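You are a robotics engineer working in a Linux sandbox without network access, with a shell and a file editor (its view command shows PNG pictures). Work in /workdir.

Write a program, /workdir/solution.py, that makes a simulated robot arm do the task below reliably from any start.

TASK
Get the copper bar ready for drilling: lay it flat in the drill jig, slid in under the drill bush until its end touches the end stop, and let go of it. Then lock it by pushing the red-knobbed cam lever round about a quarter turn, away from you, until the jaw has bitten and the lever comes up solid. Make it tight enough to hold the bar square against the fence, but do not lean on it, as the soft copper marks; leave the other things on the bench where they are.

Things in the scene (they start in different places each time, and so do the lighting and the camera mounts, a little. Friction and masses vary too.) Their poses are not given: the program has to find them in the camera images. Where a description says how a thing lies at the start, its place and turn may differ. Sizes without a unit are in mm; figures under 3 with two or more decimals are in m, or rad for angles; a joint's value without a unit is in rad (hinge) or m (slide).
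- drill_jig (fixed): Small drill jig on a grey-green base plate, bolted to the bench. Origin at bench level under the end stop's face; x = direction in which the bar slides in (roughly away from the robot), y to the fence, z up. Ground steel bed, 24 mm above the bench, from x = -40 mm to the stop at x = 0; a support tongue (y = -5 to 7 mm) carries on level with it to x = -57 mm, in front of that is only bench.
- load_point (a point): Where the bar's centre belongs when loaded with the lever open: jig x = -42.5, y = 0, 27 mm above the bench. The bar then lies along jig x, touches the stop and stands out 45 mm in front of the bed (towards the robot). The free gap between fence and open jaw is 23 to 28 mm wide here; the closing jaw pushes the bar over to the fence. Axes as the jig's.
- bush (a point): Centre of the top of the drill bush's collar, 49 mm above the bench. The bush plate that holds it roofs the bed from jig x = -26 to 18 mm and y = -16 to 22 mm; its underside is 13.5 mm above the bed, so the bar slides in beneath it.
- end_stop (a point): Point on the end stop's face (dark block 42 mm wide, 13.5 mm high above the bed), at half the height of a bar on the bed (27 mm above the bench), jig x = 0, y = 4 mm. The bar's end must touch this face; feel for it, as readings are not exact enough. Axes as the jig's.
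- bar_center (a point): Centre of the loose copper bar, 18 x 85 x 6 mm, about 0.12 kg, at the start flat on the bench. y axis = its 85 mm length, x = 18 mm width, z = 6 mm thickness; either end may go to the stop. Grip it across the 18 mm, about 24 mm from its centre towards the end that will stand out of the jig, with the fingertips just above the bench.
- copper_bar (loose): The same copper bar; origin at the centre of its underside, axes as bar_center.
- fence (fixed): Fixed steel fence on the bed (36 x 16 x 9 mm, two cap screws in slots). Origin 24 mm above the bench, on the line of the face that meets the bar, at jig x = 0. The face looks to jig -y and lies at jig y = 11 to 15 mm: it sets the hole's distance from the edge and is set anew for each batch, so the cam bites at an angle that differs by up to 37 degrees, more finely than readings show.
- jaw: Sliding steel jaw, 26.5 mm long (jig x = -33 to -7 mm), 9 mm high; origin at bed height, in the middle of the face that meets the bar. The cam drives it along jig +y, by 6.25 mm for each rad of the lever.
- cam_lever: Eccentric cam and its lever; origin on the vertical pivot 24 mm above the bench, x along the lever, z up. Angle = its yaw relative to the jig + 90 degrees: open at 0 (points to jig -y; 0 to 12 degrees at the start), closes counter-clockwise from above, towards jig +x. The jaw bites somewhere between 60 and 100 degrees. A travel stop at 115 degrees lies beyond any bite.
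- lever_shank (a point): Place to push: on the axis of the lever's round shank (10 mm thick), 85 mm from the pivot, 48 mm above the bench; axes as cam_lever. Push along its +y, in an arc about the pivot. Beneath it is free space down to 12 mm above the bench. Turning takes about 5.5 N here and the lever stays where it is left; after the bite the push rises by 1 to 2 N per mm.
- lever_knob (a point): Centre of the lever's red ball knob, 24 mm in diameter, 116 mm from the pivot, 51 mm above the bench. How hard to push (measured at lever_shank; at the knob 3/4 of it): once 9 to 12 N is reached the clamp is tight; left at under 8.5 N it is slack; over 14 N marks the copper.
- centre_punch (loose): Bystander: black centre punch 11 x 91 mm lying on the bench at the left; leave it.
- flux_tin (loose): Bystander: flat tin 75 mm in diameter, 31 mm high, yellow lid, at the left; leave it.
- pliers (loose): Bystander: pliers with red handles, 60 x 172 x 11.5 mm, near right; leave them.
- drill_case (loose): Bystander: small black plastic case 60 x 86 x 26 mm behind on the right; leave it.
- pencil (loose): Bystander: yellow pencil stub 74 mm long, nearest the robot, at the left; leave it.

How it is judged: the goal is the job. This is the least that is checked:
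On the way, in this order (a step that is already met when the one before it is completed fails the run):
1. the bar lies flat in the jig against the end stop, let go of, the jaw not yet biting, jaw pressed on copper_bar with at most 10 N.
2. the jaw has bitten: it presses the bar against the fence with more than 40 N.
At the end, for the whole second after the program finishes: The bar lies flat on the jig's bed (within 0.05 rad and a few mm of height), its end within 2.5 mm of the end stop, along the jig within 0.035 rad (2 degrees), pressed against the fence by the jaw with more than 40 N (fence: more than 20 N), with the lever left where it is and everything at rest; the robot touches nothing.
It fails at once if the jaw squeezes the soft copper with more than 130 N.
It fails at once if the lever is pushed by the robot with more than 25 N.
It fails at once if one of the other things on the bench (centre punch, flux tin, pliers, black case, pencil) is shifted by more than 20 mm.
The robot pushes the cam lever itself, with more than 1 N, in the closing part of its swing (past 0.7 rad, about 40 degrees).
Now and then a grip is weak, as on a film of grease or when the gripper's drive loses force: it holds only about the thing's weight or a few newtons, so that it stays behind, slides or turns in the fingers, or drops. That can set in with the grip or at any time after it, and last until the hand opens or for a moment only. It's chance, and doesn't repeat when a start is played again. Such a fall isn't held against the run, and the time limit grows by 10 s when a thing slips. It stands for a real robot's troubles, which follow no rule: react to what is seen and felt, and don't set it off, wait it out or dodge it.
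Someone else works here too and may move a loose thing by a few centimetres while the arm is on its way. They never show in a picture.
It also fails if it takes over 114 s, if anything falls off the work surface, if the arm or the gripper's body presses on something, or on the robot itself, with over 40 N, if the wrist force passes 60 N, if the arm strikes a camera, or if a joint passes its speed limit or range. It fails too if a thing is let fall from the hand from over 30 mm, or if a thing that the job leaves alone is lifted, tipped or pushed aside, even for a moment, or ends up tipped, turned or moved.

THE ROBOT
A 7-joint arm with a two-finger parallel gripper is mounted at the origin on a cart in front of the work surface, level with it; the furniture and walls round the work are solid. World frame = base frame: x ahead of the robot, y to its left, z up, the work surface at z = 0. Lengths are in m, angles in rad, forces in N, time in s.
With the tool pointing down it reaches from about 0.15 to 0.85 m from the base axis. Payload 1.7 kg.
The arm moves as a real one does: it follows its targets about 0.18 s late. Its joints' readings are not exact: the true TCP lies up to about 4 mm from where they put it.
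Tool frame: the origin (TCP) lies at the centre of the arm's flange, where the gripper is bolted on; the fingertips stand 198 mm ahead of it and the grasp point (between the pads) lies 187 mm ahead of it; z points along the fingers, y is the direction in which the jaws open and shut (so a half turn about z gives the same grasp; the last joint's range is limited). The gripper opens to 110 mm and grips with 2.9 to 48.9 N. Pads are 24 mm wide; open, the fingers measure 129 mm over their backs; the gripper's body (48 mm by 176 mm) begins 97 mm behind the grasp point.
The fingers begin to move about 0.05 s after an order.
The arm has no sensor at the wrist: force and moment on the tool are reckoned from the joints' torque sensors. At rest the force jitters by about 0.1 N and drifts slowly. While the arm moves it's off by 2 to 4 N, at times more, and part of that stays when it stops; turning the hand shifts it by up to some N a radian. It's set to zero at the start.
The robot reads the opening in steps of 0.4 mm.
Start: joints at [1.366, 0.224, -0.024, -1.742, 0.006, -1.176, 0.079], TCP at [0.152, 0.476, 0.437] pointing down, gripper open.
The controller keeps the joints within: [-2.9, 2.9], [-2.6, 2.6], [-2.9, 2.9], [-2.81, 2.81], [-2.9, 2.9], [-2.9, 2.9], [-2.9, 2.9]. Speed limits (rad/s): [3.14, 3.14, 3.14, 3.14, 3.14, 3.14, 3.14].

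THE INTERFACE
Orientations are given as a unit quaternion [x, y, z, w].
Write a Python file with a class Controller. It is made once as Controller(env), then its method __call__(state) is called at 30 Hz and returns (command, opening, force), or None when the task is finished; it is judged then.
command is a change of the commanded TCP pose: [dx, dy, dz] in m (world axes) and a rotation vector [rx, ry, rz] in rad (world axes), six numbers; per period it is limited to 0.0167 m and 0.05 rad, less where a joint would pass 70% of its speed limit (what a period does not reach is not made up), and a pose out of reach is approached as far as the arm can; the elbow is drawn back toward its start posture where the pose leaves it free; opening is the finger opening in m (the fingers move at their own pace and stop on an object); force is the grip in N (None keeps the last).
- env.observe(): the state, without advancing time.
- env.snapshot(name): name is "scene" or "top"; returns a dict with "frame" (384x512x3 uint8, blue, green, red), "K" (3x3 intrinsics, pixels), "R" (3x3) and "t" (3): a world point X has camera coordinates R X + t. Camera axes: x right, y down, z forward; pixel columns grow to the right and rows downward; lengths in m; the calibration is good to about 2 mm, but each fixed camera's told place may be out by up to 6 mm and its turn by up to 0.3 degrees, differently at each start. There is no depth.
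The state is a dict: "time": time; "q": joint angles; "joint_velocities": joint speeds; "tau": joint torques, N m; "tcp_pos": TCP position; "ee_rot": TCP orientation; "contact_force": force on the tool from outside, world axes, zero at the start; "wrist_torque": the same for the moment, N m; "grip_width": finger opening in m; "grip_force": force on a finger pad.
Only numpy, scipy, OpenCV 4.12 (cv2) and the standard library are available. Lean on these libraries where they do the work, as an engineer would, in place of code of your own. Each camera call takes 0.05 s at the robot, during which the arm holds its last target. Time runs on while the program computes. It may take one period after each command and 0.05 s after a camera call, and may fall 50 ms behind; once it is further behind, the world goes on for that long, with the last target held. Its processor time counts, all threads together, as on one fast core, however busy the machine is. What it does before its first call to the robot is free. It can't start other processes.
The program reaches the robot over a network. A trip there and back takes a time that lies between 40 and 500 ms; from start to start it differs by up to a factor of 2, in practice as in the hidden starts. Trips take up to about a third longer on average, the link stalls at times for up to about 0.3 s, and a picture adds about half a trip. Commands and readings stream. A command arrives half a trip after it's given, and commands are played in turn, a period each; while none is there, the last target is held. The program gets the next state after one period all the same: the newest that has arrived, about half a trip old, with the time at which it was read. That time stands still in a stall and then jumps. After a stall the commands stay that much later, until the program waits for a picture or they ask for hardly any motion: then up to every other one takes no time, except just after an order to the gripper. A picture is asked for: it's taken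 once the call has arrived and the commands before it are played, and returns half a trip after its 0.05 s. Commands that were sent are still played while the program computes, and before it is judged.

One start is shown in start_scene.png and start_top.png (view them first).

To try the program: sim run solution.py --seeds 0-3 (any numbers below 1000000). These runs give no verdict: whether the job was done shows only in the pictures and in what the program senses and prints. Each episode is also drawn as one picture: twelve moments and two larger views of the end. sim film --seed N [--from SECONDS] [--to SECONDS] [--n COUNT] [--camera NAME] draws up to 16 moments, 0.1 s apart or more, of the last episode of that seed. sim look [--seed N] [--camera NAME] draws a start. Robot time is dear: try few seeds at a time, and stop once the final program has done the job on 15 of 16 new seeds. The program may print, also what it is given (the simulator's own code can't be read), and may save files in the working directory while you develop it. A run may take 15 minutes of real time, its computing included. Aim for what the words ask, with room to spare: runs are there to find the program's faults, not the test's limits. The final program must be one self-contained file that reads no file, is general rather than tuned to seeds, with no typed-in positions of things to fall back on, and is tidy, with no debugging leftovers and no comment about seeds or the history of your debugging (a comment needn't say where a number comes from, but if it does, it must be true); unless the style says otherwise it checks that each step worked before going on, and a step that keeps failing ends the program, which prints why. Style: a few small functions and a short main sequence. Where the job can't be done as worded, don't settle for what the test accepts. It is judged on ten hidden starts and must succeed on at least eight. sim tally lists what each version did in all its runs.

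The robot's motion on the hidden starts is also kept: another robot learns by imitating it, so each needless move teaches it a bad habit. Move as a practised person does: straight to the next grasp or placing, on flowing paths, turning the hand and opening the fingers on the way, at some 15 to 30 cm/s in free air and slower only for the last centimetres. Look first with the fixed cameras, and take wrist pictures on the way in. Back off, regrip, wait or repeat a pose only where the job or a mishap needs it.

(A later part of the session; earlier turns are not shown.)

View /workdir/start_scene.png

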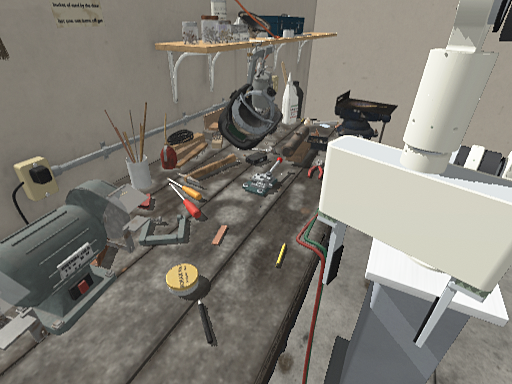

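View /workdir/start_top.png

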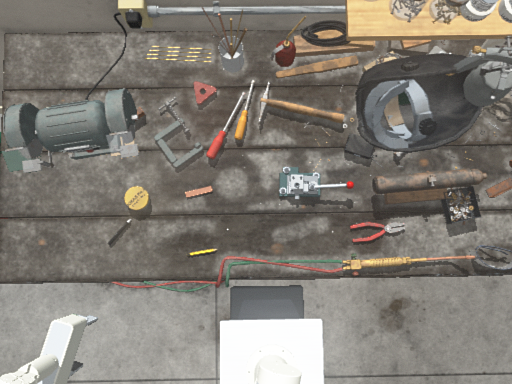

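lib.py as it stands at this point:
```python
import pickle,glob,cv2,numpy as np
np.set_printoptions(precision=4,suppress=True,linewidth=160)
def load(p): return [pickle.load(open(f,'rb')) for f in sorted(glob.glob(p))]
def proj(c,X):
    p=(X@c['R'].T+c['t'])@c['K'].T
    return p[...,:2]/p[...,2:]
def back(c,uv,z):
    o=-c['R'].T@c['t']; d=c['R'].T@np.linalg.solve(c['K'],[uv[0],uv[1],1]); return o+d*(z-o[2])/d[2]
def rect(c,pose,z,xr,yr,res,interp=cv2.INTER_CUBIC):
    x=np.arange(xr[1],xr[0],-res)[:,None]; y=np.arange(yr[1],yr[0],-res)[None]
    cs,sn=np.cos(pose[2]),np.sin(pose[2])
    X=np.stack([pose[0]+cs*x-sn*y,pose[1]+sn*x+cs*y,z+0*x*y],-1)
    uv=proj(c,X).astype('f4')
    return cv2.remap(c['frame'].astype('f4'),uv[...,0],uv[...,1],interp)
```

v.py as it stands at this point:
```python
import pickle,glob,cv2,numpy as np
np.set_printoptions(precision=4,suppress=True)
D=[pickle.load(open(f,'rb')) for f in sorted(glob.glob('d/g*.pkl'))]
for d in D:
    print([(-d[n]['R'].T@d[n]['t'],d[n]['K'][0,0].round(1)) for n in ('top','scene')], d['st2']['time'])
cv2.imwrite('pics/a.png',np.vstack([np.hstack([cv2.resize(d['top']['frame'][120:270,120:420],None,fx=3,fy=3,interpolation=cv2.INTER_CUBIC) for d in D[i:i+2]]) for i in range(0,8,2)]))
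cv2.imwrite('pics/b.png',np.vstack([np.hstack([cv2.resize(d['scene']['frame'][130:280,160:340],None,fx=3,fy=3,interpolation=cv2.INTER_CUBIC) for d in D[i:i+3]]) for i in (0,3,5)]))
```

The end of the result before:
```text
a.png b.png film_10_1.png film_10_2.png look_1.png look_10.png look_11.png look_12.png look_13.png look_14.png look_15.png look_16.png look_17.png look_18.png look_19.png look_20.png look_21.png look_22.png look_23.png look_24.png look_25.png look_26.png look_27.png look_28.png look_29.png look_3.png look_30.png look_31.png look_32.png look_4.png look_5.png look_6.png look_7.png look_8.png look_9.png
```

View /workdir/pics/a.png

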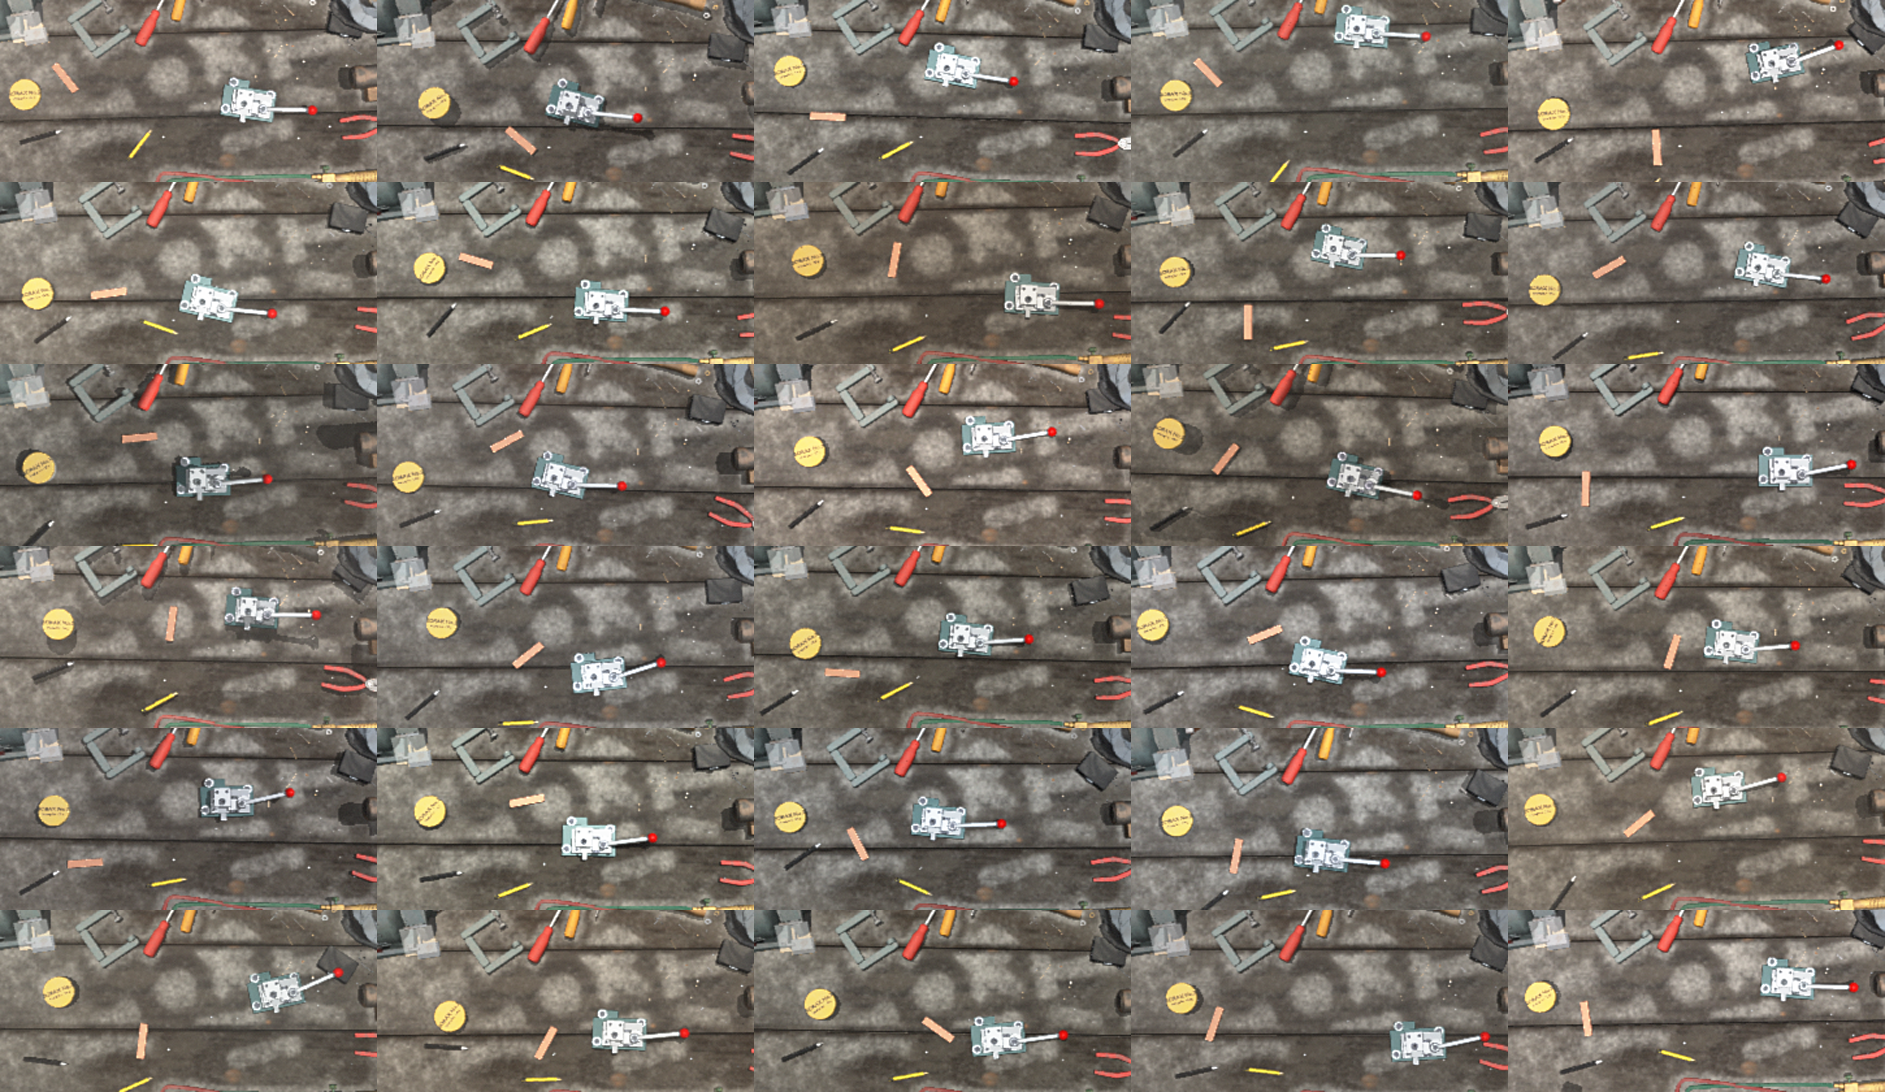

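```bash
cd /workdir; cat > solution.py <<'E'
"""Load the copper bar into the drill jig and lock the cam lever.

Poses on the bench are (x, y, yaw). The hand always points down; its place is that of the
fingertips, and its yaw that of the tool's x axis, along which the held bar points.
"""
import itertools

import cv2
import numpy as np
from scipy.interpolate import BPoly
from scipy.optimize import least_squares
from scipy.spatial.transform import Rotation

MM = 1e-3
PERIOD = 1 / 30
UP = np.array([0.0, 0.0, 1.0])

FINGERTIP = np.array([0, 0, 198 * MM])      # in the tool frame
BODY_TOP, BODY_HALF_WIDTH, BODY_HALF_LENGTH = 8 * MM, 24 * MM, 88 * MM
GRIP_FORCE, GRIP_OPENING = 45.0, 44 * MM
GRIP_OFFSET = 24 * MM                       # from the bar's centre
TIP_GAP = 0.7 * MM                          # fingertips above the bar's underside
HOVER = 0.10

BAR_LENGTH, BAR_WIDTH, BAR_THICKNESS = 85 * MM, 18 * MM, 6 * MM

# In the jig's frame.
BED = 24 * MM
PIVOT = np.array([-20 * MM, -44.5 * MM])
KNOB_HEIGHT, PUSH_RADIUS = 51 * MM, 85 * MM

# The jig from above: (x0, x1, y0, y1) boxes and (x, y, radius) discs with the height of their
# tops, in mm, and their (brightness, greenness).
BENCH, PAINT, STEEL, SCREW = (115, -10), (145, 35), (235, 0), (125, 0)
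JIG_PARTS = [
    ((-46, 28, -72, 55), 10, PAINT), ((28, 46, -4, 43), 10, PAINT),
    ((-29, 44.3, 11), 12, STEEL), ((37.5, 33, 11), 12, STEEL), ((20.5, -59.5, 11), 12, STEEL),
    ((-29.5, 44.5, 7), 18, SCREW), ((37, 33.2, 7), 18, SCREW), ((20, -59.3, 7), 18, SCREW),
    ((-40, 18, -62, 32), 24, STEEL), ((-57, -40, -5, 7), 24, STEEL),
    ((-40, -33, -35, -18), 33, SCREW), ((-7, 0, -35, -18), 33, SCREW), ((-31.5, 22, 3.5), 35, SCREW),
    ((-26, 18, -16, 22), 45, STEEL), ((9.3, 15.5, 3), 46, SCREW), ((9.3, -9.5, 3), 46, SCREW),
    ((-15, 4, 8), 49, SCREW), ((-20, -44.5, 7), 48, SCREW),
]


class Failed(Exception):
    """The job cannot go on."""


# ---------------------------------------------------------------- geometry

def turn(yaw):
    return Rotation.from_rotvec(yaw * UP)


def to_world(pose, points):
    return turn(pose[2]).apply(points) + [pose[0], pose[1], 0]


def to_local(pose, points):
    return turn(-pose[2]).apply(points - np.array([pose[0], pose[1], 0]))


def box(xs, ys, zs):
    return np.array(list(itertools.product(xs, ys, zs)))


def project(cam, points):
    p = (points @ cam["R"].T + cam["t"]) @ cam["K"].T
    return p[..., :2] / p[..., 2:]


def on_plane(cam, pixels, z):
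    """The world points at height z that are seen at these pixels."""
    eye = -cam["R"].T @ cam["t"]
    rays = np.insert(np.asarray(pixels, float), 2, 1, axis=-1) @ np.linalg.inv(cam["K"]).T @ cam["R"]
    return eye + rays * (z - eye[2]) / rays[..., 2:]


# ---------------------------------------------------------------- vision

def blobs(mask, least):
    """The pixels (column, row) of each connected patch of at least this size."""
    _, labels, stats, _ = cv2.connectedComponentsWithStats(mask.astype(np.uint8))
    return [np.argwhere(labels[y:y + h, x:x + w] == i)[:, ::-1] + (x, y)
            for i, (x, y, w, h, area) in enumerate(stats) if i and area >= least]


def silhouette(cam, corners, pixels, grow=0.0):
    """How far each pixel is covered (0 to 1) by the convex body with these corners."""
    hull = project(cam, corners)
    hull = hull[cv2.convexHull(np.float32(hull), returnPoints=False).ravel()]
    normals = (np.roll(hull, -1, axis=0) - hull) @ [[0, 1], [-1, 0]]
    normals /= np.linalg.norm(normals, axis=1, keepdims=True)
    depth = (pixels @ normals.T - (hull * normals).sum(1)).min(1)
    return np.clip(0.5 + (depth + grow) / 1.5, 0, 1)


def copper(cam):
    """How copper-coloured each pixel is (0 to 1), by colour ratios that shadows leave alone."""
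    blue, green, red = cv2.split(cv2.log(cam["frame"].astype(np.float32) + 8))
    redness, yellowness = (c - np.median(c[::4, ::4]) for c in (red - green, green - blue))
    redness += 0.08 * ((cam["frame"][..., 2] > 240) & (yellowness > 0.06))     # red is clipped in glare
    other = cv2.dilate(np.uint8((redness > 0.45) | (yellowness > redness + 0.16)), np.ones((3, 3)))
    return np.clip((redness - 0.07) / 0.12, 0, 1) * (1 - other)


def fit_bar(cam, colour, corners_of, guess):
    """Fit the silhouette of corners_of(values) to the picture; returns values and overlap (0 to 1)."""
    outline = project(cam, corners_of(guess))
    low = np.maximum(outline.min(0) - 7, 0).astype(int)
    high = np.minimum(outline.max(0) + 7, colour.shape[::-1]).astype(int)
    pixels = np.mgrid[low[0]:high[0], low[1]:high[1]].reshape(2, -1).T
    for part in cam["hand"]:
        pixels = pixels[silhouette(cam, part, pixels, grow=2.0) == 0]
    seen = colour[pixels[:, 1], pixels[:, 0]]
    if seen.sum() < 12:
        return np.array(guess), 0.0
    fit = least_squares(lambda v: silhouette(cam, corners_of(v), pixels) - seen, guess,
                        x_scale="jac", ftol=1e-3, max_nfev=20)
    model = fit.fun + seen
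    return fit.x, np.minimum(model, seen).sum() / np.maximum(model, seen).sum()


def lying_bar(pose):
    return to_world(pose, box((-BAR_LENGTH / 2, BAR_LENGTH / 2), (-BAR_WIDTH / 2, BAR_WIDTH / 2),
                              (0, BAR_THICKNESS)))


def find_bar(cam):
    """The pose of the bar lying on the bench within the arm's reach, or None."""
    colour = copper(cam)
    best, best_overlap = None, 0.6
    for blob in blobs(colour > 0.5, 35):
        points = on_plane(cam, blob, BAR_THICKNESS / 2)[:, :2]
        variances, axes = np.linalg.eigh(np.cov(points.T))
        width, length = np.sqrt(12 * np.abs(variances))
        centre = points.mean(0)
        if 0.01 < width < 0.036 and 0.045 < length < 0.11 and 0.2 < np.hypot(*centre) < 0.78:
            pose, overlap = fit_bar(cam, colour, lying_bar, [*centre, np.arctan2(axes[1, 1], axes[0, 1])])
            if overlap > best_overlap:
                best, best_overlap = pose, overlap
    return best


def find_knobs(cam):
    """The centres of all round, pure red patches of about the knob's size."""
    blue, green, red = cv2.split(cam["frame"].astype(np.float32))
    excess = red - np.maximum(blue, green)
    knobs = []
    for blob in blobs((red > 90) & (red > 3 * np.maximum(blue, green)), 12):
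        centre = on_plane(cam, blob.mean(0), KNOB_HEIGHT)
        pixel_size = (cam["R"] @ centre + cam["t"])[2] / cam["K"][0, 0]
        across = 4 * np.sqrt(np.abs(np.linalg.eigvalsh(np.cov(blob.T)))) * pixel_size
        if across[0] > 0.014 and across[1] < 0.03:
            near = np.unique((blob[:, None] + box((-1, 0, 1), (-1, 0, 1), (0,))[:, :2]).reshape(-1, 2), axis=0)
            weights = np.clip(excess[near[:, 1], near[:, 0]] / 100 - 0.15, 0, 1)
            knobs.append(on_plane(cam, np.average(near, axis=0, weights=weights), KNOB_HEIGHT))
    return knobs


def draw_jig(cam, pose, corner, size, fine=6):
    """The jig's brightness and greenness in a square window of the picture."""
    picture = np.full((size * fine, size * fine, 2), BENCH, np.float32)
    ring = np.exp(2j * np.pi * np.arange(16) / 16)
    for shape, height, shade in JIG_PARTS:
        if len(shape) == 4:
            outline = box(shape[:2], shape[2:], (height,))[[0, 1, 3, 2]]
        else:
            outline = np.c_[ring.real, ring.imag, np.zeros(16)] * shape[2] + (*shape[:2], height)
        pixels = (project(cam, to_world(pose, outline * MM)) - corner + 0.5) * fine - 0.5
        cv2.fillConvexPoly(picture, np.int32(np.round(pixels * 16)), shade, shift=4)
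    return cv2.resize(picture, (size, size), interpolation=cv2.INTER_AREA)


def find_jig(cam, size=60, margin=24):
    """The poses of the jig and the place of its knob in the top picture."""
    frame = cam["frame"].astype(np.float32)
    seen = np.dstack([frame.mean(2), frame[..., :2].mean(2) - frame[..., 2]])
    emphasis = np.float32([1, 2.5])
    matches = []
    for knob, yaw in itertools.product(find_knobs(cam), np.radians(np.arange(-30, 31, 5))):
        origin = (knob - turn(yaw).apply([PIVOT[0] + 0.01, PIVOT[1] - 0.116, 0])) * (1, 1, 0) + BED * UP
        corner = np.int32(project(cam, origin)) - size // 2
        left, top = corner - margin
        area = seen[max(top, 0):top + size + 2 * margin, max(left, 0):left + size + 2 * margin]
        if area.shape[:2] == (size + 2 * margin,) * 2:
            template = draw_jig(cam, [*origin[:2], yaw], corner, size, fine=2)
            _, score, _, at = cv2.minMaxLoc(
                cv2.matchTemplate(area * emphasis, template * emphasis, cv2.TM_CCOEFF_NORMED))
            shift = np.array(at) - margin
            origin = on_plane(cam, project(cam, origin) + shift, BED)
            matches.append((score, np.r_[origin[:2], yaw], corner + shift, knob))
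    score, pose, corner, knob = max(matches, key=lambda m: m[0], default=(0, None, None, None))
    if score < 0.45:
        raise Failed("the jig is not to be seen")

    inside = cv2.dilate(np.uint8(draw_jig(cam, pose, corner, size)[..., 0] > BENCH[0]), np.ones((3, 3))) > 0
    window = cv2.GaussianBlur(seen, (0, 0), 0.7)[corner[1]:, corner[0]:][:size, :size][inside]

    def misfit(p):
        model = np.insert(cv2.GaussianBlur(draw_jig(cam, p, corner, size), (0, 0), 0.7)[inside], 2, 1, axis=1)
        return ((model @ np.linalg.lstsq(model, window)[0] - window) * emphasis).ravel()

    def slopes(p):
        return np.stack([(misfit(p + d) - misfit(p - d)) / (2 * d.sum()) for d in np.diag([7e-4, 7e-4, 0.015])], 1)

    return least_squares(misfit, pose, slopes, x_scale="jac", max_nfev=5).x, knob


def hand_offset(cam):
    """How far from the arm's readings the top picture shows the gripper's body, or None if unclear."""
    blue = cam["frame"][..., 0].astype(np.float32)
    steps = np.arange(-18, 18.1, 0.25) * MM

    def edge_strength(points, outward):
        local = points[:, None] + steps[:, None] * outward
        pixels = project(cam, cam["tcp"] + local @ cam["tool"].as_matrix().T).astype(np.float32)
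        profiles = cv2.GaussianBlur(cv2.remap(blue, pixels, None, cv2.INTER_LINEAR), (0, 0), 3.5)
        return -np.gradient(profiles, axis=1).mean(0)

    along = np.linspace(52, 68, 9) * MM
    end = edge_strength(box(np.linspace(-9, 9, 9) * MM, (BODY_HALF_LENGTH,), (BODY_TOP,)), (0, 1, 0))
    front = edge_strength(box((BODY_HALF_WIDTH,), along, (BODY_TOP,)), (1, 0, 0))
    back = edge_strength(box((-BODY_HALF_WIDTH,), along, (BODY_TOP,)), (-1, 0, 0))
    sides = front + back[::-1]
    if min(end.max(), sides.max() / 2) < 0.8:
        return None
    return cam["tool"].apply([steps[sides.argmax()], steps[end.argmax()], 0]) * (1, 1, 0)


# ---------------------------------------------------------------- the arm

class Arm:
    """The commanded pose and grip. Its moves are generators that yield once a period."""

    def __init__(self, env):
        self.env = env
        self.state = env.observe()
        self.sent = self.state["tcp_pos"], Rotation.from_quat(self.state["ee_rot"])
        self.target = self.tip
        heading = self.sent[1].apply([1, 0, 0])
        self.yaw = np.arctan2(heading[1], heading[0])
        self.opening, self.force = self.state["grip_width"], GRIP_FORCE

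    @property
    def tip(self):
        return self.state["tcp_pos"] + Rotation.from_quat(self.state["ee_rot"]).apply(FINGERTIP)

    def holds_bar(self):
        return abs(self.state["grip_width"] - BAR_WIDTH) < 3 * MM

    def command(self):
        tool = turn(self.yaw) * Rotation.from_rotvec([np.pi, 0, 0])
        tcp = self.target - tool.apply(FINGERTIP)
        step = np.r_[tcp - self.sent[0], (tool * self.sent[1].inv()).as_rotvec()]
        self.sent = tcp, tool
        return step, self.opening, self.force

    def look(self, name, shift=np.zeros(3)):
        """A picture with the hand's pose and the corners of its parts; the camera is moved by shift."""
        cam = dict(self.env.snapshot(name))
        self.state = self.env.observe()
        cam["t"] = cam["t"] - cam["R"] @ shift
        cam["tcp"], cam["tool"] = self.state["tcp_pos"], Rotation.from_quat(self.state["ee_rot"])
        pad = self.state["grip_width"] / 2
        parts = [box((-0.024, 0.024), (-0.088, 0.088), (0, 0.09))]
        parts += [box((-0.012, 0.012), (s * pad, s * (pad + 0.0095)), (0.09, FINGERTIP[2])) for s in (-1, 1)]
        cam["hand"] = [cam["tcp"] + cam["tool"].apply(part) for part in parts]
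        return cam

    def wait(self, seconds, until=lambda: False):
        for _ in range(round(seconds / PERIOD)):
            if until():
                return True
            yield
        return until()

    def glide(self, *points, yaw=None, speed=0.24, until=lambda: False):
        """Follow the Bezier curve over these control points, turning on the way; True if stopped early."""
        u = np.linspace(0, 1, 100)
        path = BPoly(np.array([self.target, *points])[:, None], [0, 1])(u)
        yaws = self.yaw + (0 if yaw is None else yaw - self.yaw) * u * u * (3 - 2 * u)
        # Time for each piece at full speed; the turn is held to 1.3 rad/s.
        pieces = np.hypot(np.linalg.norm(np.diff(path, axis=0), axis=1) / speed / 1.25, np.diff(yaws) / 1.3)
        clock = np.r_[0, np.cumsum(pieces)]
        ramp = round(0.45 / PERIOD)
        pace = np.convolve(np.ones(int(clock[-1] / PERIOD) + 1), np.hanning(ramp + 2)[1:-1])
        for moment in np.cumsum(pace) / pace.sum() * clock[-1]:
            if until():
                return True
            self.target = np.array([np.interp(moment, clock, axis) for axis in path.T])
            self.yaw = np.interp(moment, clock, yaws)
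            yield
        return False

    def feel(self, goal, speed=0.012, lead=3.5 * MM, touched=lambda: False):
        """Creep straight to the goal; True if something is met, which is then only just touched.

        The target never leads the last reading by more than `lead`, which bounds the force
        however late the readings come.
        """
        heading = (goal - self.target) / np.linalg.norm(goal - self.target)
        yield from self.wait(1.5, lambda: np.linalg.norm(self.target - self.tip) < lead)
        free = self.state["contact_force"]
        for _ in range(round(6 / PERIOD)):
            ahead, left = (self.target - self.tip) @ heading, (goal - self.target) @ heading
            if touched() or (free - self.state["contact_force"]) @ heading > 5.5:
                break
            if left + ahead < 0.8 * MM:
                return False
            self.target = self.target + heading * np.clip(lead - ahead, 0, min(speed * PERIOD, left))
            yield
        self.target = self.target - heading * ahead
        return True
E
cat > t5.py <<'E'
from lib import *; import solution as S, time
D=load('d/g*.pkl')
for d in D:
    for c in ('top','scene'): d[c]['hand']=[]
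    t=time.process_time(); j,k=S.find_jig(d['top']); t1=time.process_time(); a=S.find_bar(d['top']); b=S.find_bar(d['scene']); t2=time.process_time()
    print(j,k,S.find_knobs(d['scene']),a,b,round(t1-t,2),round(t2-t1,2))
from scipy.spatial.transform import Rotation as Ro
for e in load('d/e1_*'):
    for p in e['pics'][4:]:
        c=p['top']; c['tcp']=p['st']['tcp_pos']; c['tool']=Ro.from_quat(p['st']['ee_rot']); print(S.hand_offset(c))
I=[]
for f in sorted(glob.glob('pics/look_*')):
    c=dict(D[0]['top'],frame=cv2.imread(f)); 
    try: j,k=S.find_jig(c); v=S.to_local(j,k)[:2]-S.PIVOT; r=(np.hypot(*v).round(4),np.degrees(np.arctan2(v[0],-v[1])).round(1))
    except Exception as e: r=e
    print(f,S.find_bar(c),r); I.append(np.uint8(255*S.copper(c))[100:280,100:400])
I=I[:28]+[np.uint8(255*S.copper(d['scene']))[120:300,100:400] for d in D]
cv2.imwrite('pics/a.png',np.vstack([np.hstack(I[i:i+6]) for i in range(0,36,6)]))
E
OMP_NUM_THREADS=1 python t5.py
```

View /workdir/pics/a.png

```text
[ 0.6346 -0.0345  0.2261] [ 0.6588 -0.1928  0.051 ] [array([ 0.6638, -0.1955,  0.051 ])] [0.5982 0.2222 1.9521] [0.6027 0.2182 1.9488] 0.09 0.02
[0.5946 0.0148 0.048 ] [ 0.5917 -0.1448  0.051 ] [array([ 0.5974, -0.1483,  0.051 ])] [0.4728 0.2958 3.0618] [0.4756 0.3008 3.0532] 0.08 0.02
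[ 0.6461 -0.0475 -0.2034] [ 0.604 -0.202  0.051] [array([ 0.5924, -0.1893,  0.051 ])] [0.4809 0.3728 2.2304] [0.4707 0.3773 2.244 ] 0.08 0.02
[ 0.6122 -0.0913 -0.2457] [ 0.5738 -0.2452  0.051 ] [array([ 0.5643, -0.249 ,  0.051 ])] [ 0.4909  0.3217 -3.0266] [ 0.4819  0.318  -3.0304] 0.09 0.02
[ 0.5327 -0.0201 -0.1106] [ 0.5052 -0.1773  0.051 ] [array([ 0.5171, -0.1905,  0.051 ])] [ 0.5133  0.2972 -2.9921] None 0.08 0.02
[ 0.5261 -0.026  -0.2169] [ 0.4825 -0.1795  0.051 ] [array([ 0.4925, -0.1932,  0.051 ])] [ 0.4839  0.3119 -2.6213] [ 0.4885  0.3086 -2.6109] 0.09 0.02
[ 0.4765  0.0435 -0.0575] [ 0.447  -0.1149  0.051 ] [array([ 0.454, -0.122,  0.051])] [0.5018 0.1755 1.5627] [0.5079 0.1749 1.5705] 0.08 0.02
[ 0.6459 -0.0621 -0.1356] [ 0.6104 -0.219   0.051 ] [array([ 0.6028, -0.2186,  0.051 ])] [0.4664 0.2014 0.7872] [0.4599 0.2042 0.7913] 0.08 0.02
[-0.0012  0.0056  0.    ]
[-0.0005  0.0048  0.    ]
[-0.0003  0.0049  0.    ]
[0.0066 0.0017 0.    ]
[0.0064 0.0002 0.    ]
[ 0.0073 -0.0005  0.    ]
pics/look_1.png [0.5982 0.2222 1.9523] (np.float64(0.1155), np.float64(4.0))
pics/look_10.png [0.564  0.2006 2.9565] (np.float64(0.1164), np.float64(1.3))
pics/look_11.png [0.4146 0.2586 3.1222] (np.float64(0.1106), np.float64(11.7))
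pics/look_12.png [0.5478 0.296  2.0756] (np.float64(0.1114), np.float64(5.4))
pics/look_13.png [0.5748 0.204  1.6505] (np.float64(0.1136), np.float64(4.1))
pics/look_14.png [0.5657 0.2265 2.0517] (np.float64(0.1124), np.float64(12.3))
pics/look_15.png None (np.float64(0.1114), np.float64(5.8))
pics/look_16.png [0.5252 0.3114 2.4694] (np.float64(0.1112), np.float64(0.6))
pics/look_17.png [0.4536 0.3525 3.1096] (np.float64(0.115), np.float64(10.9))
pics/look_18.png [0.5631 0.1259 2.9919] (np.float64(0.1118), np.float64(4.1))
pics/look_19.png [0.4879 0.1764 2.2319] (np.float64(0.1129), np.float64(11.4))
pics/look_20.png [0.4478 0.3274 1.4851] (np.float64(0.1117), np.float64(10.2))
pics/look_21.png [0.5385 0.2171 1.941 ] (np.float64(0.1148), np.float64(9.9))
pics/look_22.png [0.4949 0.1447 2.8238] (np.float64(0.1128), np.float64(11.9))
pics/look_23.png [0.4284 0.3351 1.632 ] (np.float64(0.1122), np.float64(11.3))
pics/look_24.png [0.576  0.1785 1.7135] (np.float64(0.113), np.float64(8.3))
pics/look_25.png [ 0.4744  0.2907 -2.6676] (np.float64(0.113), np.float64(7.6))
pics/look_26.png [0.4449 0.2868 2.9465] (np.float64(0.112), np.float64(2.1))
pics/look_27.png [0.5215 0.2237 2.2509] (np.float64(0.114), np.float64(9.1))
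pics/look_28.png [0.4352 0.1982 3.0166] (np.float64(0.1137), np.float64(11.1))
pics/look_29.png [0.43   0.1341 2.6242] (np.float64(0.1139), np.float64(8.3))
pics/look_3.png [ 0.5672  0.383  -2.478 ] (np.float64(0.1118), np.float64(7.2))
pics/look_30.png [0.4613 0.0972 0.9352] (np.float64(0.113), np.float64(2.9))
pics/look_31.png [0.4796 0.3385 2.8019] (np.float64(0.1166), np.float64(8.7))
pics/look_32.png [ 0.4928  0.3515 -2.9999] (np.float64(0.1134), np.float64(2.7))
pics/look_4.png [0.4137 0.1952 0.8445] (np.float64(0.1142), np.float64(8.0))
pics/look_5.png [0.4742 0.3621 1.5253] (np.float64(0.1109), np.float64(1.8))
pics/look_6.png [ 0.5801  0.354  -2.3933] (np.float64(0.1147), np.float64(1.5))
pics/look_7.png [ 0.3968  0.1833 -3.0947] (np.float64(0.1153), np.float64(7.9))
pics/look_8.png [0.4845 0.278  1.6941] (np.float64(0.1151), np.float64(6.6))
pics/look_9.png [0.5637 0.3006 1.2666] (np.float64(0.1114), np.float64(2.1))
```

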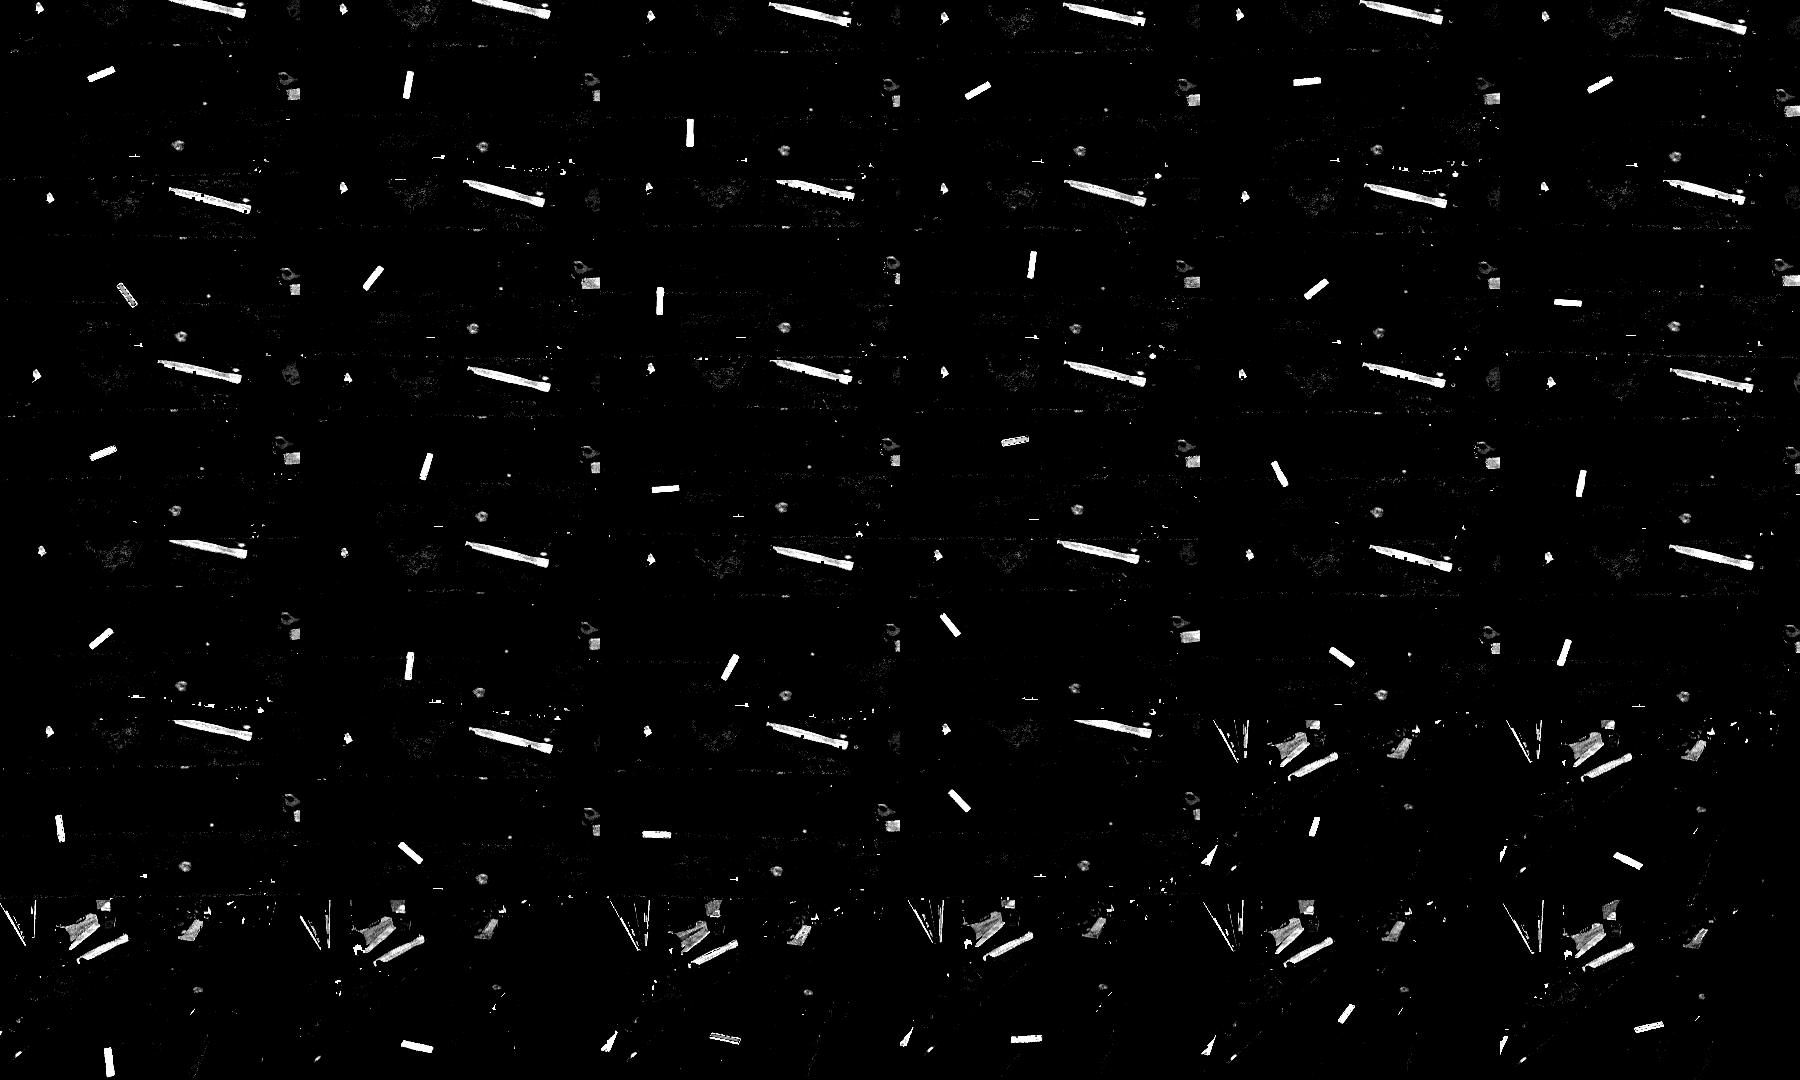

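```bash
cd /workdir; python - <<'E'
s=open('solution.py').read()
s=s.replace('''    blue, green, red = cv2.split(cv2.log(cam["frame"].astype(np.float32) + 8))
    redness, yellowness = (c - np.median(c[::4, ::4]) for c in (red - green, green - blue))
    redness += 0.08 * ((cam["frame"][..., 2] > 240) & (yellowness > 0.06))     # red is clipped in glare
    other = cv2.dilate(np.uint8((redness > 0.45) | (yellowness > redness + 0.16)), np.ones((3, 3)))
''','''    blue, green, red = cv2.split(cv2.log(cam["frame"].astype(np.float32) + 8))
    redness, yellowness = (c - np.median(c[::4, ::4]) for c in (red - green, green - blue))
    glare = (cam["frame"][..., 2] > 240) & (red - green > 0.04) & (red - blue > 0.15)
    redness[glare] = np.maximum(redness[glare], 0.2)        # there the red channel is clipped
    other = cv2.dilate(np.uint8((redness > 0.45) | (yellowness > redness + 0.16)), np.ones((3, 3)))
''')
s=s.replace('for part in cam["hand"]:','for part in cam["hiding"]:')
s=s.replace('"""The poses of the jig and the place of its knob in the top picture."""','"""The jig\'s pose and the place of its knob, from the top picture."""')
s=s.replace('''# ---------------------------------------------------------------- the arm
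''','''def camera_correction(cam, marks, seen_at):
    """The small turn and shift of a camera that make the points it sees at `seen_at` fall on `marks`."""
    pixels = project(cam, np.array(seen_at))
    spread = np.r_[[np.radians(0.25)] * 3, [5 * MM] * 3]

    def misfit(v):
        return np.r_[(project(corrected(cam, v * spread), np.array(marks)) - pixels).ravel() / 0.2, v]

    return least_squares(misfit, np.zeros(6)).x * spread


def corrected(cam, correction):
    twist = Rotation.from_rotvec(correction[:3]).as_matrix()
    return dict(cam, R=twist @ cam["R"], t=twist @ cam["t"] + correction[3:])


# ---------------------------------------------------------------- the arm
''')
s=s.replace('''        self.target = self.tip
''','''        self.bias = np.zeros(3)             # from the arm's readings to the top camera's world
        self.scene_correction = np.zeros(6)
        self.target = self.tip
''')
s=s.replace('''        return self.state["tcp_pos"] + Rotation.from_quat(self.state["ee_rot"]).apply(FINGERTIP)
''','''        return self.state["tcp_pos"] + self.bias + Rotation.from_quat(self.state["ee_rot"]).apply(FINGERTIP)

    def correct(self, error):
        """Take note that the hand is this far from where it was thought to be."""
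        self.bias = self.bias + error
        self.target = self.target + error
''')
s=s.replace("tcp = self.target - tool.apply","tcp = self.target - self.bias - tool.apply")
a=s.index("    def look("); b=s.index("        pad = ")
s=s[:a]+'''    def look(self, name):
        """A picture, with the hand's pose and the corners of those of its parts that may hide things."""
        cam = corrected(self.env.snapshot(name), self.scene_correction * (name == "scene"))
        self.state = self.env.observe()
        cam["tcp"], cam["tool"] = self.state["tcp_pos"] + self.bias, Rotation.from_quat(self.state["ee_rot"])
'''+s[b:].replace('cam["hand"]','cam["hiding"]')
s+='''

# ---------------------------------------------------------------- the job

def survey(arm):
    """Find the jig, its knob and the bar, and bring the scene camera to agree with the top one."""
    top, scene = arm.look("top"), arm.look("scene")
    jig, knob = find_jig(top)
    bar, bar_aside = find_bar(top), find_bar(scene)
    if bar is None and bar_aside is None:
        raise Failed("the bar is not to be seen")
    pairs = [(knob, k) for k in find_knobs(scene) if np.linalg.norm(k - knob) < 0.035]
    if bar is not None and bar_aside is not None and np.hypot(*(bar - bar_aside)[:2]) < 0.035:
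        pairs.append((bar * (1, 1, 0), bar_aside * (1, 1, 0)))
        arm.correct((bar - bar_aside) * (0.5, 0.5, 0))      # the truth lies between the two
    if pairs:
        arm.scene_correction = camera_correction(scene, *zip(*pairs))
    return jig, knob, bar_aside if bar is None else bar


def grasp_on(bar, near_yaw):
    """The pose to grip the bar at, by the end that needs the hand's yaw nearer to near_yaw."""
    yaw = near_yaw + (bar[2] - near_yaw + np.pi / 2) % np.pi - np.pi / 2
    return np.r_[to_world([*bar[:2], yaw], [-GRIP_OFFSET, 0, 0])[:2], yaw]


def pick(arm, bar, jig):
    """Grip the bar, looking again on the way in; returns the grasp, or None if it failed."""
    grasp = grasp_on(bar, (arm.yaw + jig[2]) / 2)
    arm.opening, arm.force = GRIP_OPENING, GRIP_FORCE
    above = to_world(grasp, HOVER * UP)
    yield from arm.glide(arm.target + 0.5 * max(HOVER - arm.target[2], 0) * UP, above + 0.03 * UP, above, yaw=grasp[2])
    bar = look_for_bar(arm)
    if bar is None:
        return None
    grasp = grasp_on(bar, grasp[2])
    yield from arm.glide(to_world(grasp, 0.06 * UP), to_world(grasp, 0.05 * UP), to_world(grasp, 5 * MM * UP),
                         yaw=grasp[2], speed=0.16)
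    met = yield from arm.feel(to_world(grasp, -6 * MM * UP), touched=lambda: arm.state["grip_force"] > 0.5)
    if not met or arm.target[2] > 4.5 * MM:
        return None
    arm.correct(-arm.target[2] * UP)
    arm.target = arm.target + TIP_GAP * UP
    yield from arm.wait(0.15)
    arm.opening = 0.0
    yield from arm.wait(1.2, lambda: arm.state["grip_width"] < BAR_WIDTH + 2 * MM)
    return grasp if arm.holds_bar() else None


def look_for_bar(arm):
    for name in ("scene", "top"):
        bar = find_bar(arm.look(name))
        if bar is not None:
            return bar
    return None


def carry(arm, jig):
    """Bring the bar in front of the jig's mouth, in line with it."""
    ready = to_world(jig, [-GRIP_OFFSET - BAR_LENGTH / 2 - 0.062, 0, BED + 4 * MM])
    yield from arm.glide(arm.target + 0.10 * UP, to_world(jig, [-0.16, 0, 0.09]), ready, yaw=jig[2],
                         until=lambda: not arm.holds_bar())
    yield from arm.wait(0.2)


def sight(arm):
    """Look at the hand and the held bar; returns how far its nose is ahead of and above the fingertips."""
    scene, top = arm.look("scene"), arm.look("top")
    error = hand_offset(top)
    if error is not None:
        arm.correct(error)
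        scene["hiding"] = [part + error for part in scene["hiding"]]
    hand = np.r_[arm.target[:2], arm.yaw]
    bar = box((-BAR_LENGTH, 0), (-BAR_WIDTH / 2, BAR_WIDTH / 2), (0, BAR_THICKNESS))

    def held(v):
        ahead, rise = v
        pitch = Rotation.from_rotvec([0, -np.arctan2(rise + TIP_GAP, ahead), 0])
        return to_world(hand, pitch.apply(bar) + (ahead, 0, arm.target[2] + rise))

    nose, overlap = fit_bar(scene, copper(scene), held, [GRIP_OFFSET + BAR_LENGTH / 2, -TIP_GAP])
    print("sight", error, nose, overlap)
    return nose if overlap > 0.5 else None


class Controller:
    def __init__(self, env):
        self.arm = Arm(env)
        self.job = job(self.arm)

    def __call__(self, state):
        self.arm.state = state
        try:
            next(self.job)
        except StopIteration:
            return None
        except Failed as reason:
            print("Giving up:", reason)
            return None
        return self.arm.command()
'''
open('solution.py','w').write(s)
E
cat > wrap.py <<'E'

import pickle,sys
_C=Controller; _look=Arm.look; PICS=[]; INFO={}
def _l(self,name):
    c=_look(self,name); PICS.append(dict(c,name=name,st=self.state,tag=_tag(self),target=self.target.copy(),yaw=self.yaw,bias=self.bias.copy())); return c
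Arm.look=_l
def _tag(arm):
    f=sys._getframe(2); return f.f_code.co_name
_fj=find_jig
def find_jig(c):
    r=_fj(c); INFO['jig'],INFO['knob']=r; return r
class Controller(_C):
    log=[]
    def __call__(s,st):
        r=_C.__call__(s,st)
        g=s.job; n=[]
        while g is not None and hasattr(g,'gi_yieldfrom'): n.append(g.gi_code.co_name); g=g.gi_yieldfrom
        s.log.append(dict(st,cmd=s.arm.target.copy(),tip=s.arm.tip,yaw=s.arm.yaw,opening=s.arm.opening,tag='.'.join(x[:6] for x in n[1:])))
        if r is None:
            name='d/%s_%d.pkl'%(RUN,INFO['jig'][0]*1e4); print(name)
            pickle.dump(dict(log=s.log,pics=PICS,**INFO),open(name,'wb'))
        return r
E
cat > x2.py <<'E'
RUN='e2'
def job(arm):
    jig,knob,bar=survey(arm)
    g=yield from pick(arm,bar,jig); print('bias',arm.bias)
    if g is None: return
    yield from carry(arm,jig)
    nose=sight(arm)
    if nose is None: return
    at=lambda x,y=0,z=BED+3.5*MM: to_world(jig,[x-nose[0],y,z])
    loc=lambda: (to_local(jig,arm.target)+[nose[0],0,0]).round(4)
    yield from arm.glide(at(-.042),speed=.08)
    m=yield from arm.feel(at(-.028)); print('mouth',m,loc())
    if m: return
    m=yield from arm.feel(at(-.028,.009),lead=.002); print('fence',m,loc())
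    yield from arm.glide(at(-.028))
    m=yield from arm.feel(at(-.028,-.009),lead=.002); print('jaw',m,loc())
    yield from arm.glide(at(-.028))
    yield from arm.glide(at(-.005),speed=.05)
    m=yield from arm.feel(at(.006)); print('stop',m,loc())
    m=yield from arm.feel(arm.target-.007*UP); print('bed',m,loc())
    arm.opening=.03; yield from arm.wait(.3)
    pivot=to_world(jig,[*PIVOT,0]); a0=np.arctan2(*(knob-pivot)[1::-1])
    P=lambda a,z=.038: to_world([*pivot[:2],a],[.073,0.004,z])
    print('lever0',np.degrees(a0-jig[2])+90)
    arm.force=5.5
    yield from arm.glide(arm.target+.08*UP,P(a0,.12),P(a0),yaw=a0-.1)
    arm.look('scene'); arm.look('top')
    a=a0; t=0
    while a-jig[2]<np.radians(25) and arm.state['grip_width']<.042 and arm.state['grip_force']<6.5:
        a+=(.05 if a-jig[2]<np.radians(-38) else .012)/.085*PERIOD; arm.target=P(a); arm.yaw=a-.1; yield
    print('end',np.degrees(a-jig[2])+90,arm.state['grip_width'],arm.state['grip_force'])
    yield from arm.wait(1)
    yield from arm.glide(P(a-.12)); yield from arm.glide(P(a-.12,.12))
    yield from arm.glide(np.array([.35,.25,.15]),yaw=0)
    arm.look('scene'); arm.look('top')
E
cat solution.py x2.py wrap.py > dev.py; sim run dev.py --seeds 1-3
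```

```text
seed 1: ran (31.9 s, 0.11 s of it while the program computed)
  peaks (forces smoothed over 0.04 s; joint_speed as a share of its limit): {'wrist_N': 15.95, 'joint_speed': 0.32}
  printed:
    bias [-0.00222126  0.00195835 -0.00077849]
    sight [0.00114473 0.0028288  0.        ] [ 0.06314154 -0.00193739] 0.8083669104941368
    mouth False [-0.028  -0.      0.0275]
    fence True [-0.028   0.0019  0.0275]
    jaw True [-0.028  -0.0006  0.0275]
    stop True [ 0.0017 -0.      0.0275]
    bed True [ 0.0017 -0.      0.0236]
    lever0 4.023606966312755
    end 98.70769122832405 0.042636 5.52555849775672
    d/e2_6346.pkl
seed 2: ran (34.85 s, 0.09 s of it while the program computed)
  peaks (forces smoothed over 0.04 s; joint_speed as a share of its limit): {'wrist_N': 15.99, 'joint_speed': 0.32}; upsets: ['copper_bar was moved 19 mm at 2.4 s']
  printed:
    bias [ 0.00513085 -0.00228667 -0.0007633 ]
    sight [0.00226482 0.00234427 0.        ] [ 0.07263054 -0.00205108] 0.7941470049225943
    mouth False [-0.028   0.      0.0275]
    fence True [-0.028   0.0068  0.0275]
    jaw True [-0.028  -0.0036  0.0275]
    stop True [-0.0005  0.      0.0275]
    bed True [-0.0005  0.      0.0241]
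    lever0 4.93743679731314
    end 112.24906148534504 0.042262 5.809951722621918
    d/e2_6461.pkl
seed 3: ran (32.53 s, 0.11 s of it while the program computed)
  peaks (forces smoothed over 0.04 s; joint_speed as a share of its limit): {'wrist_N': 22.38, 'joint_speed': 0.3}; upsets: ['copper_bar was moved 25 mm at 1.7 s']
  printed:
    bias [-0.00126238 -0.00240987 -0.00071094]
    sight [ 0.00422576 -0.00455033  0.        ] [ 0.06225827 -0.00321464] 0.7696718573672708
    mouth False [-0.028   0.      0.0275]
    fence True [-0.028   0.0027  0.0275]
    jaw True [-0.028  -0.0062  0.0275]
    stop True [-0.0017  0.      0.0275]
    bed True [-0.0017  0.      0.0238]
    lever0 4.696799399675442
    end 99.38088366168677 0.042262 5.7377396710217
    d/e2_5946.pkl
seed 1 drawn, picture: /workdir/pics/film_13_1.png
seed 2 drawn, picture: /workdir/pics/film_13_2.png
seed 3 drawn, picture: /workdir/pics/film_13_3.png
3 run
```

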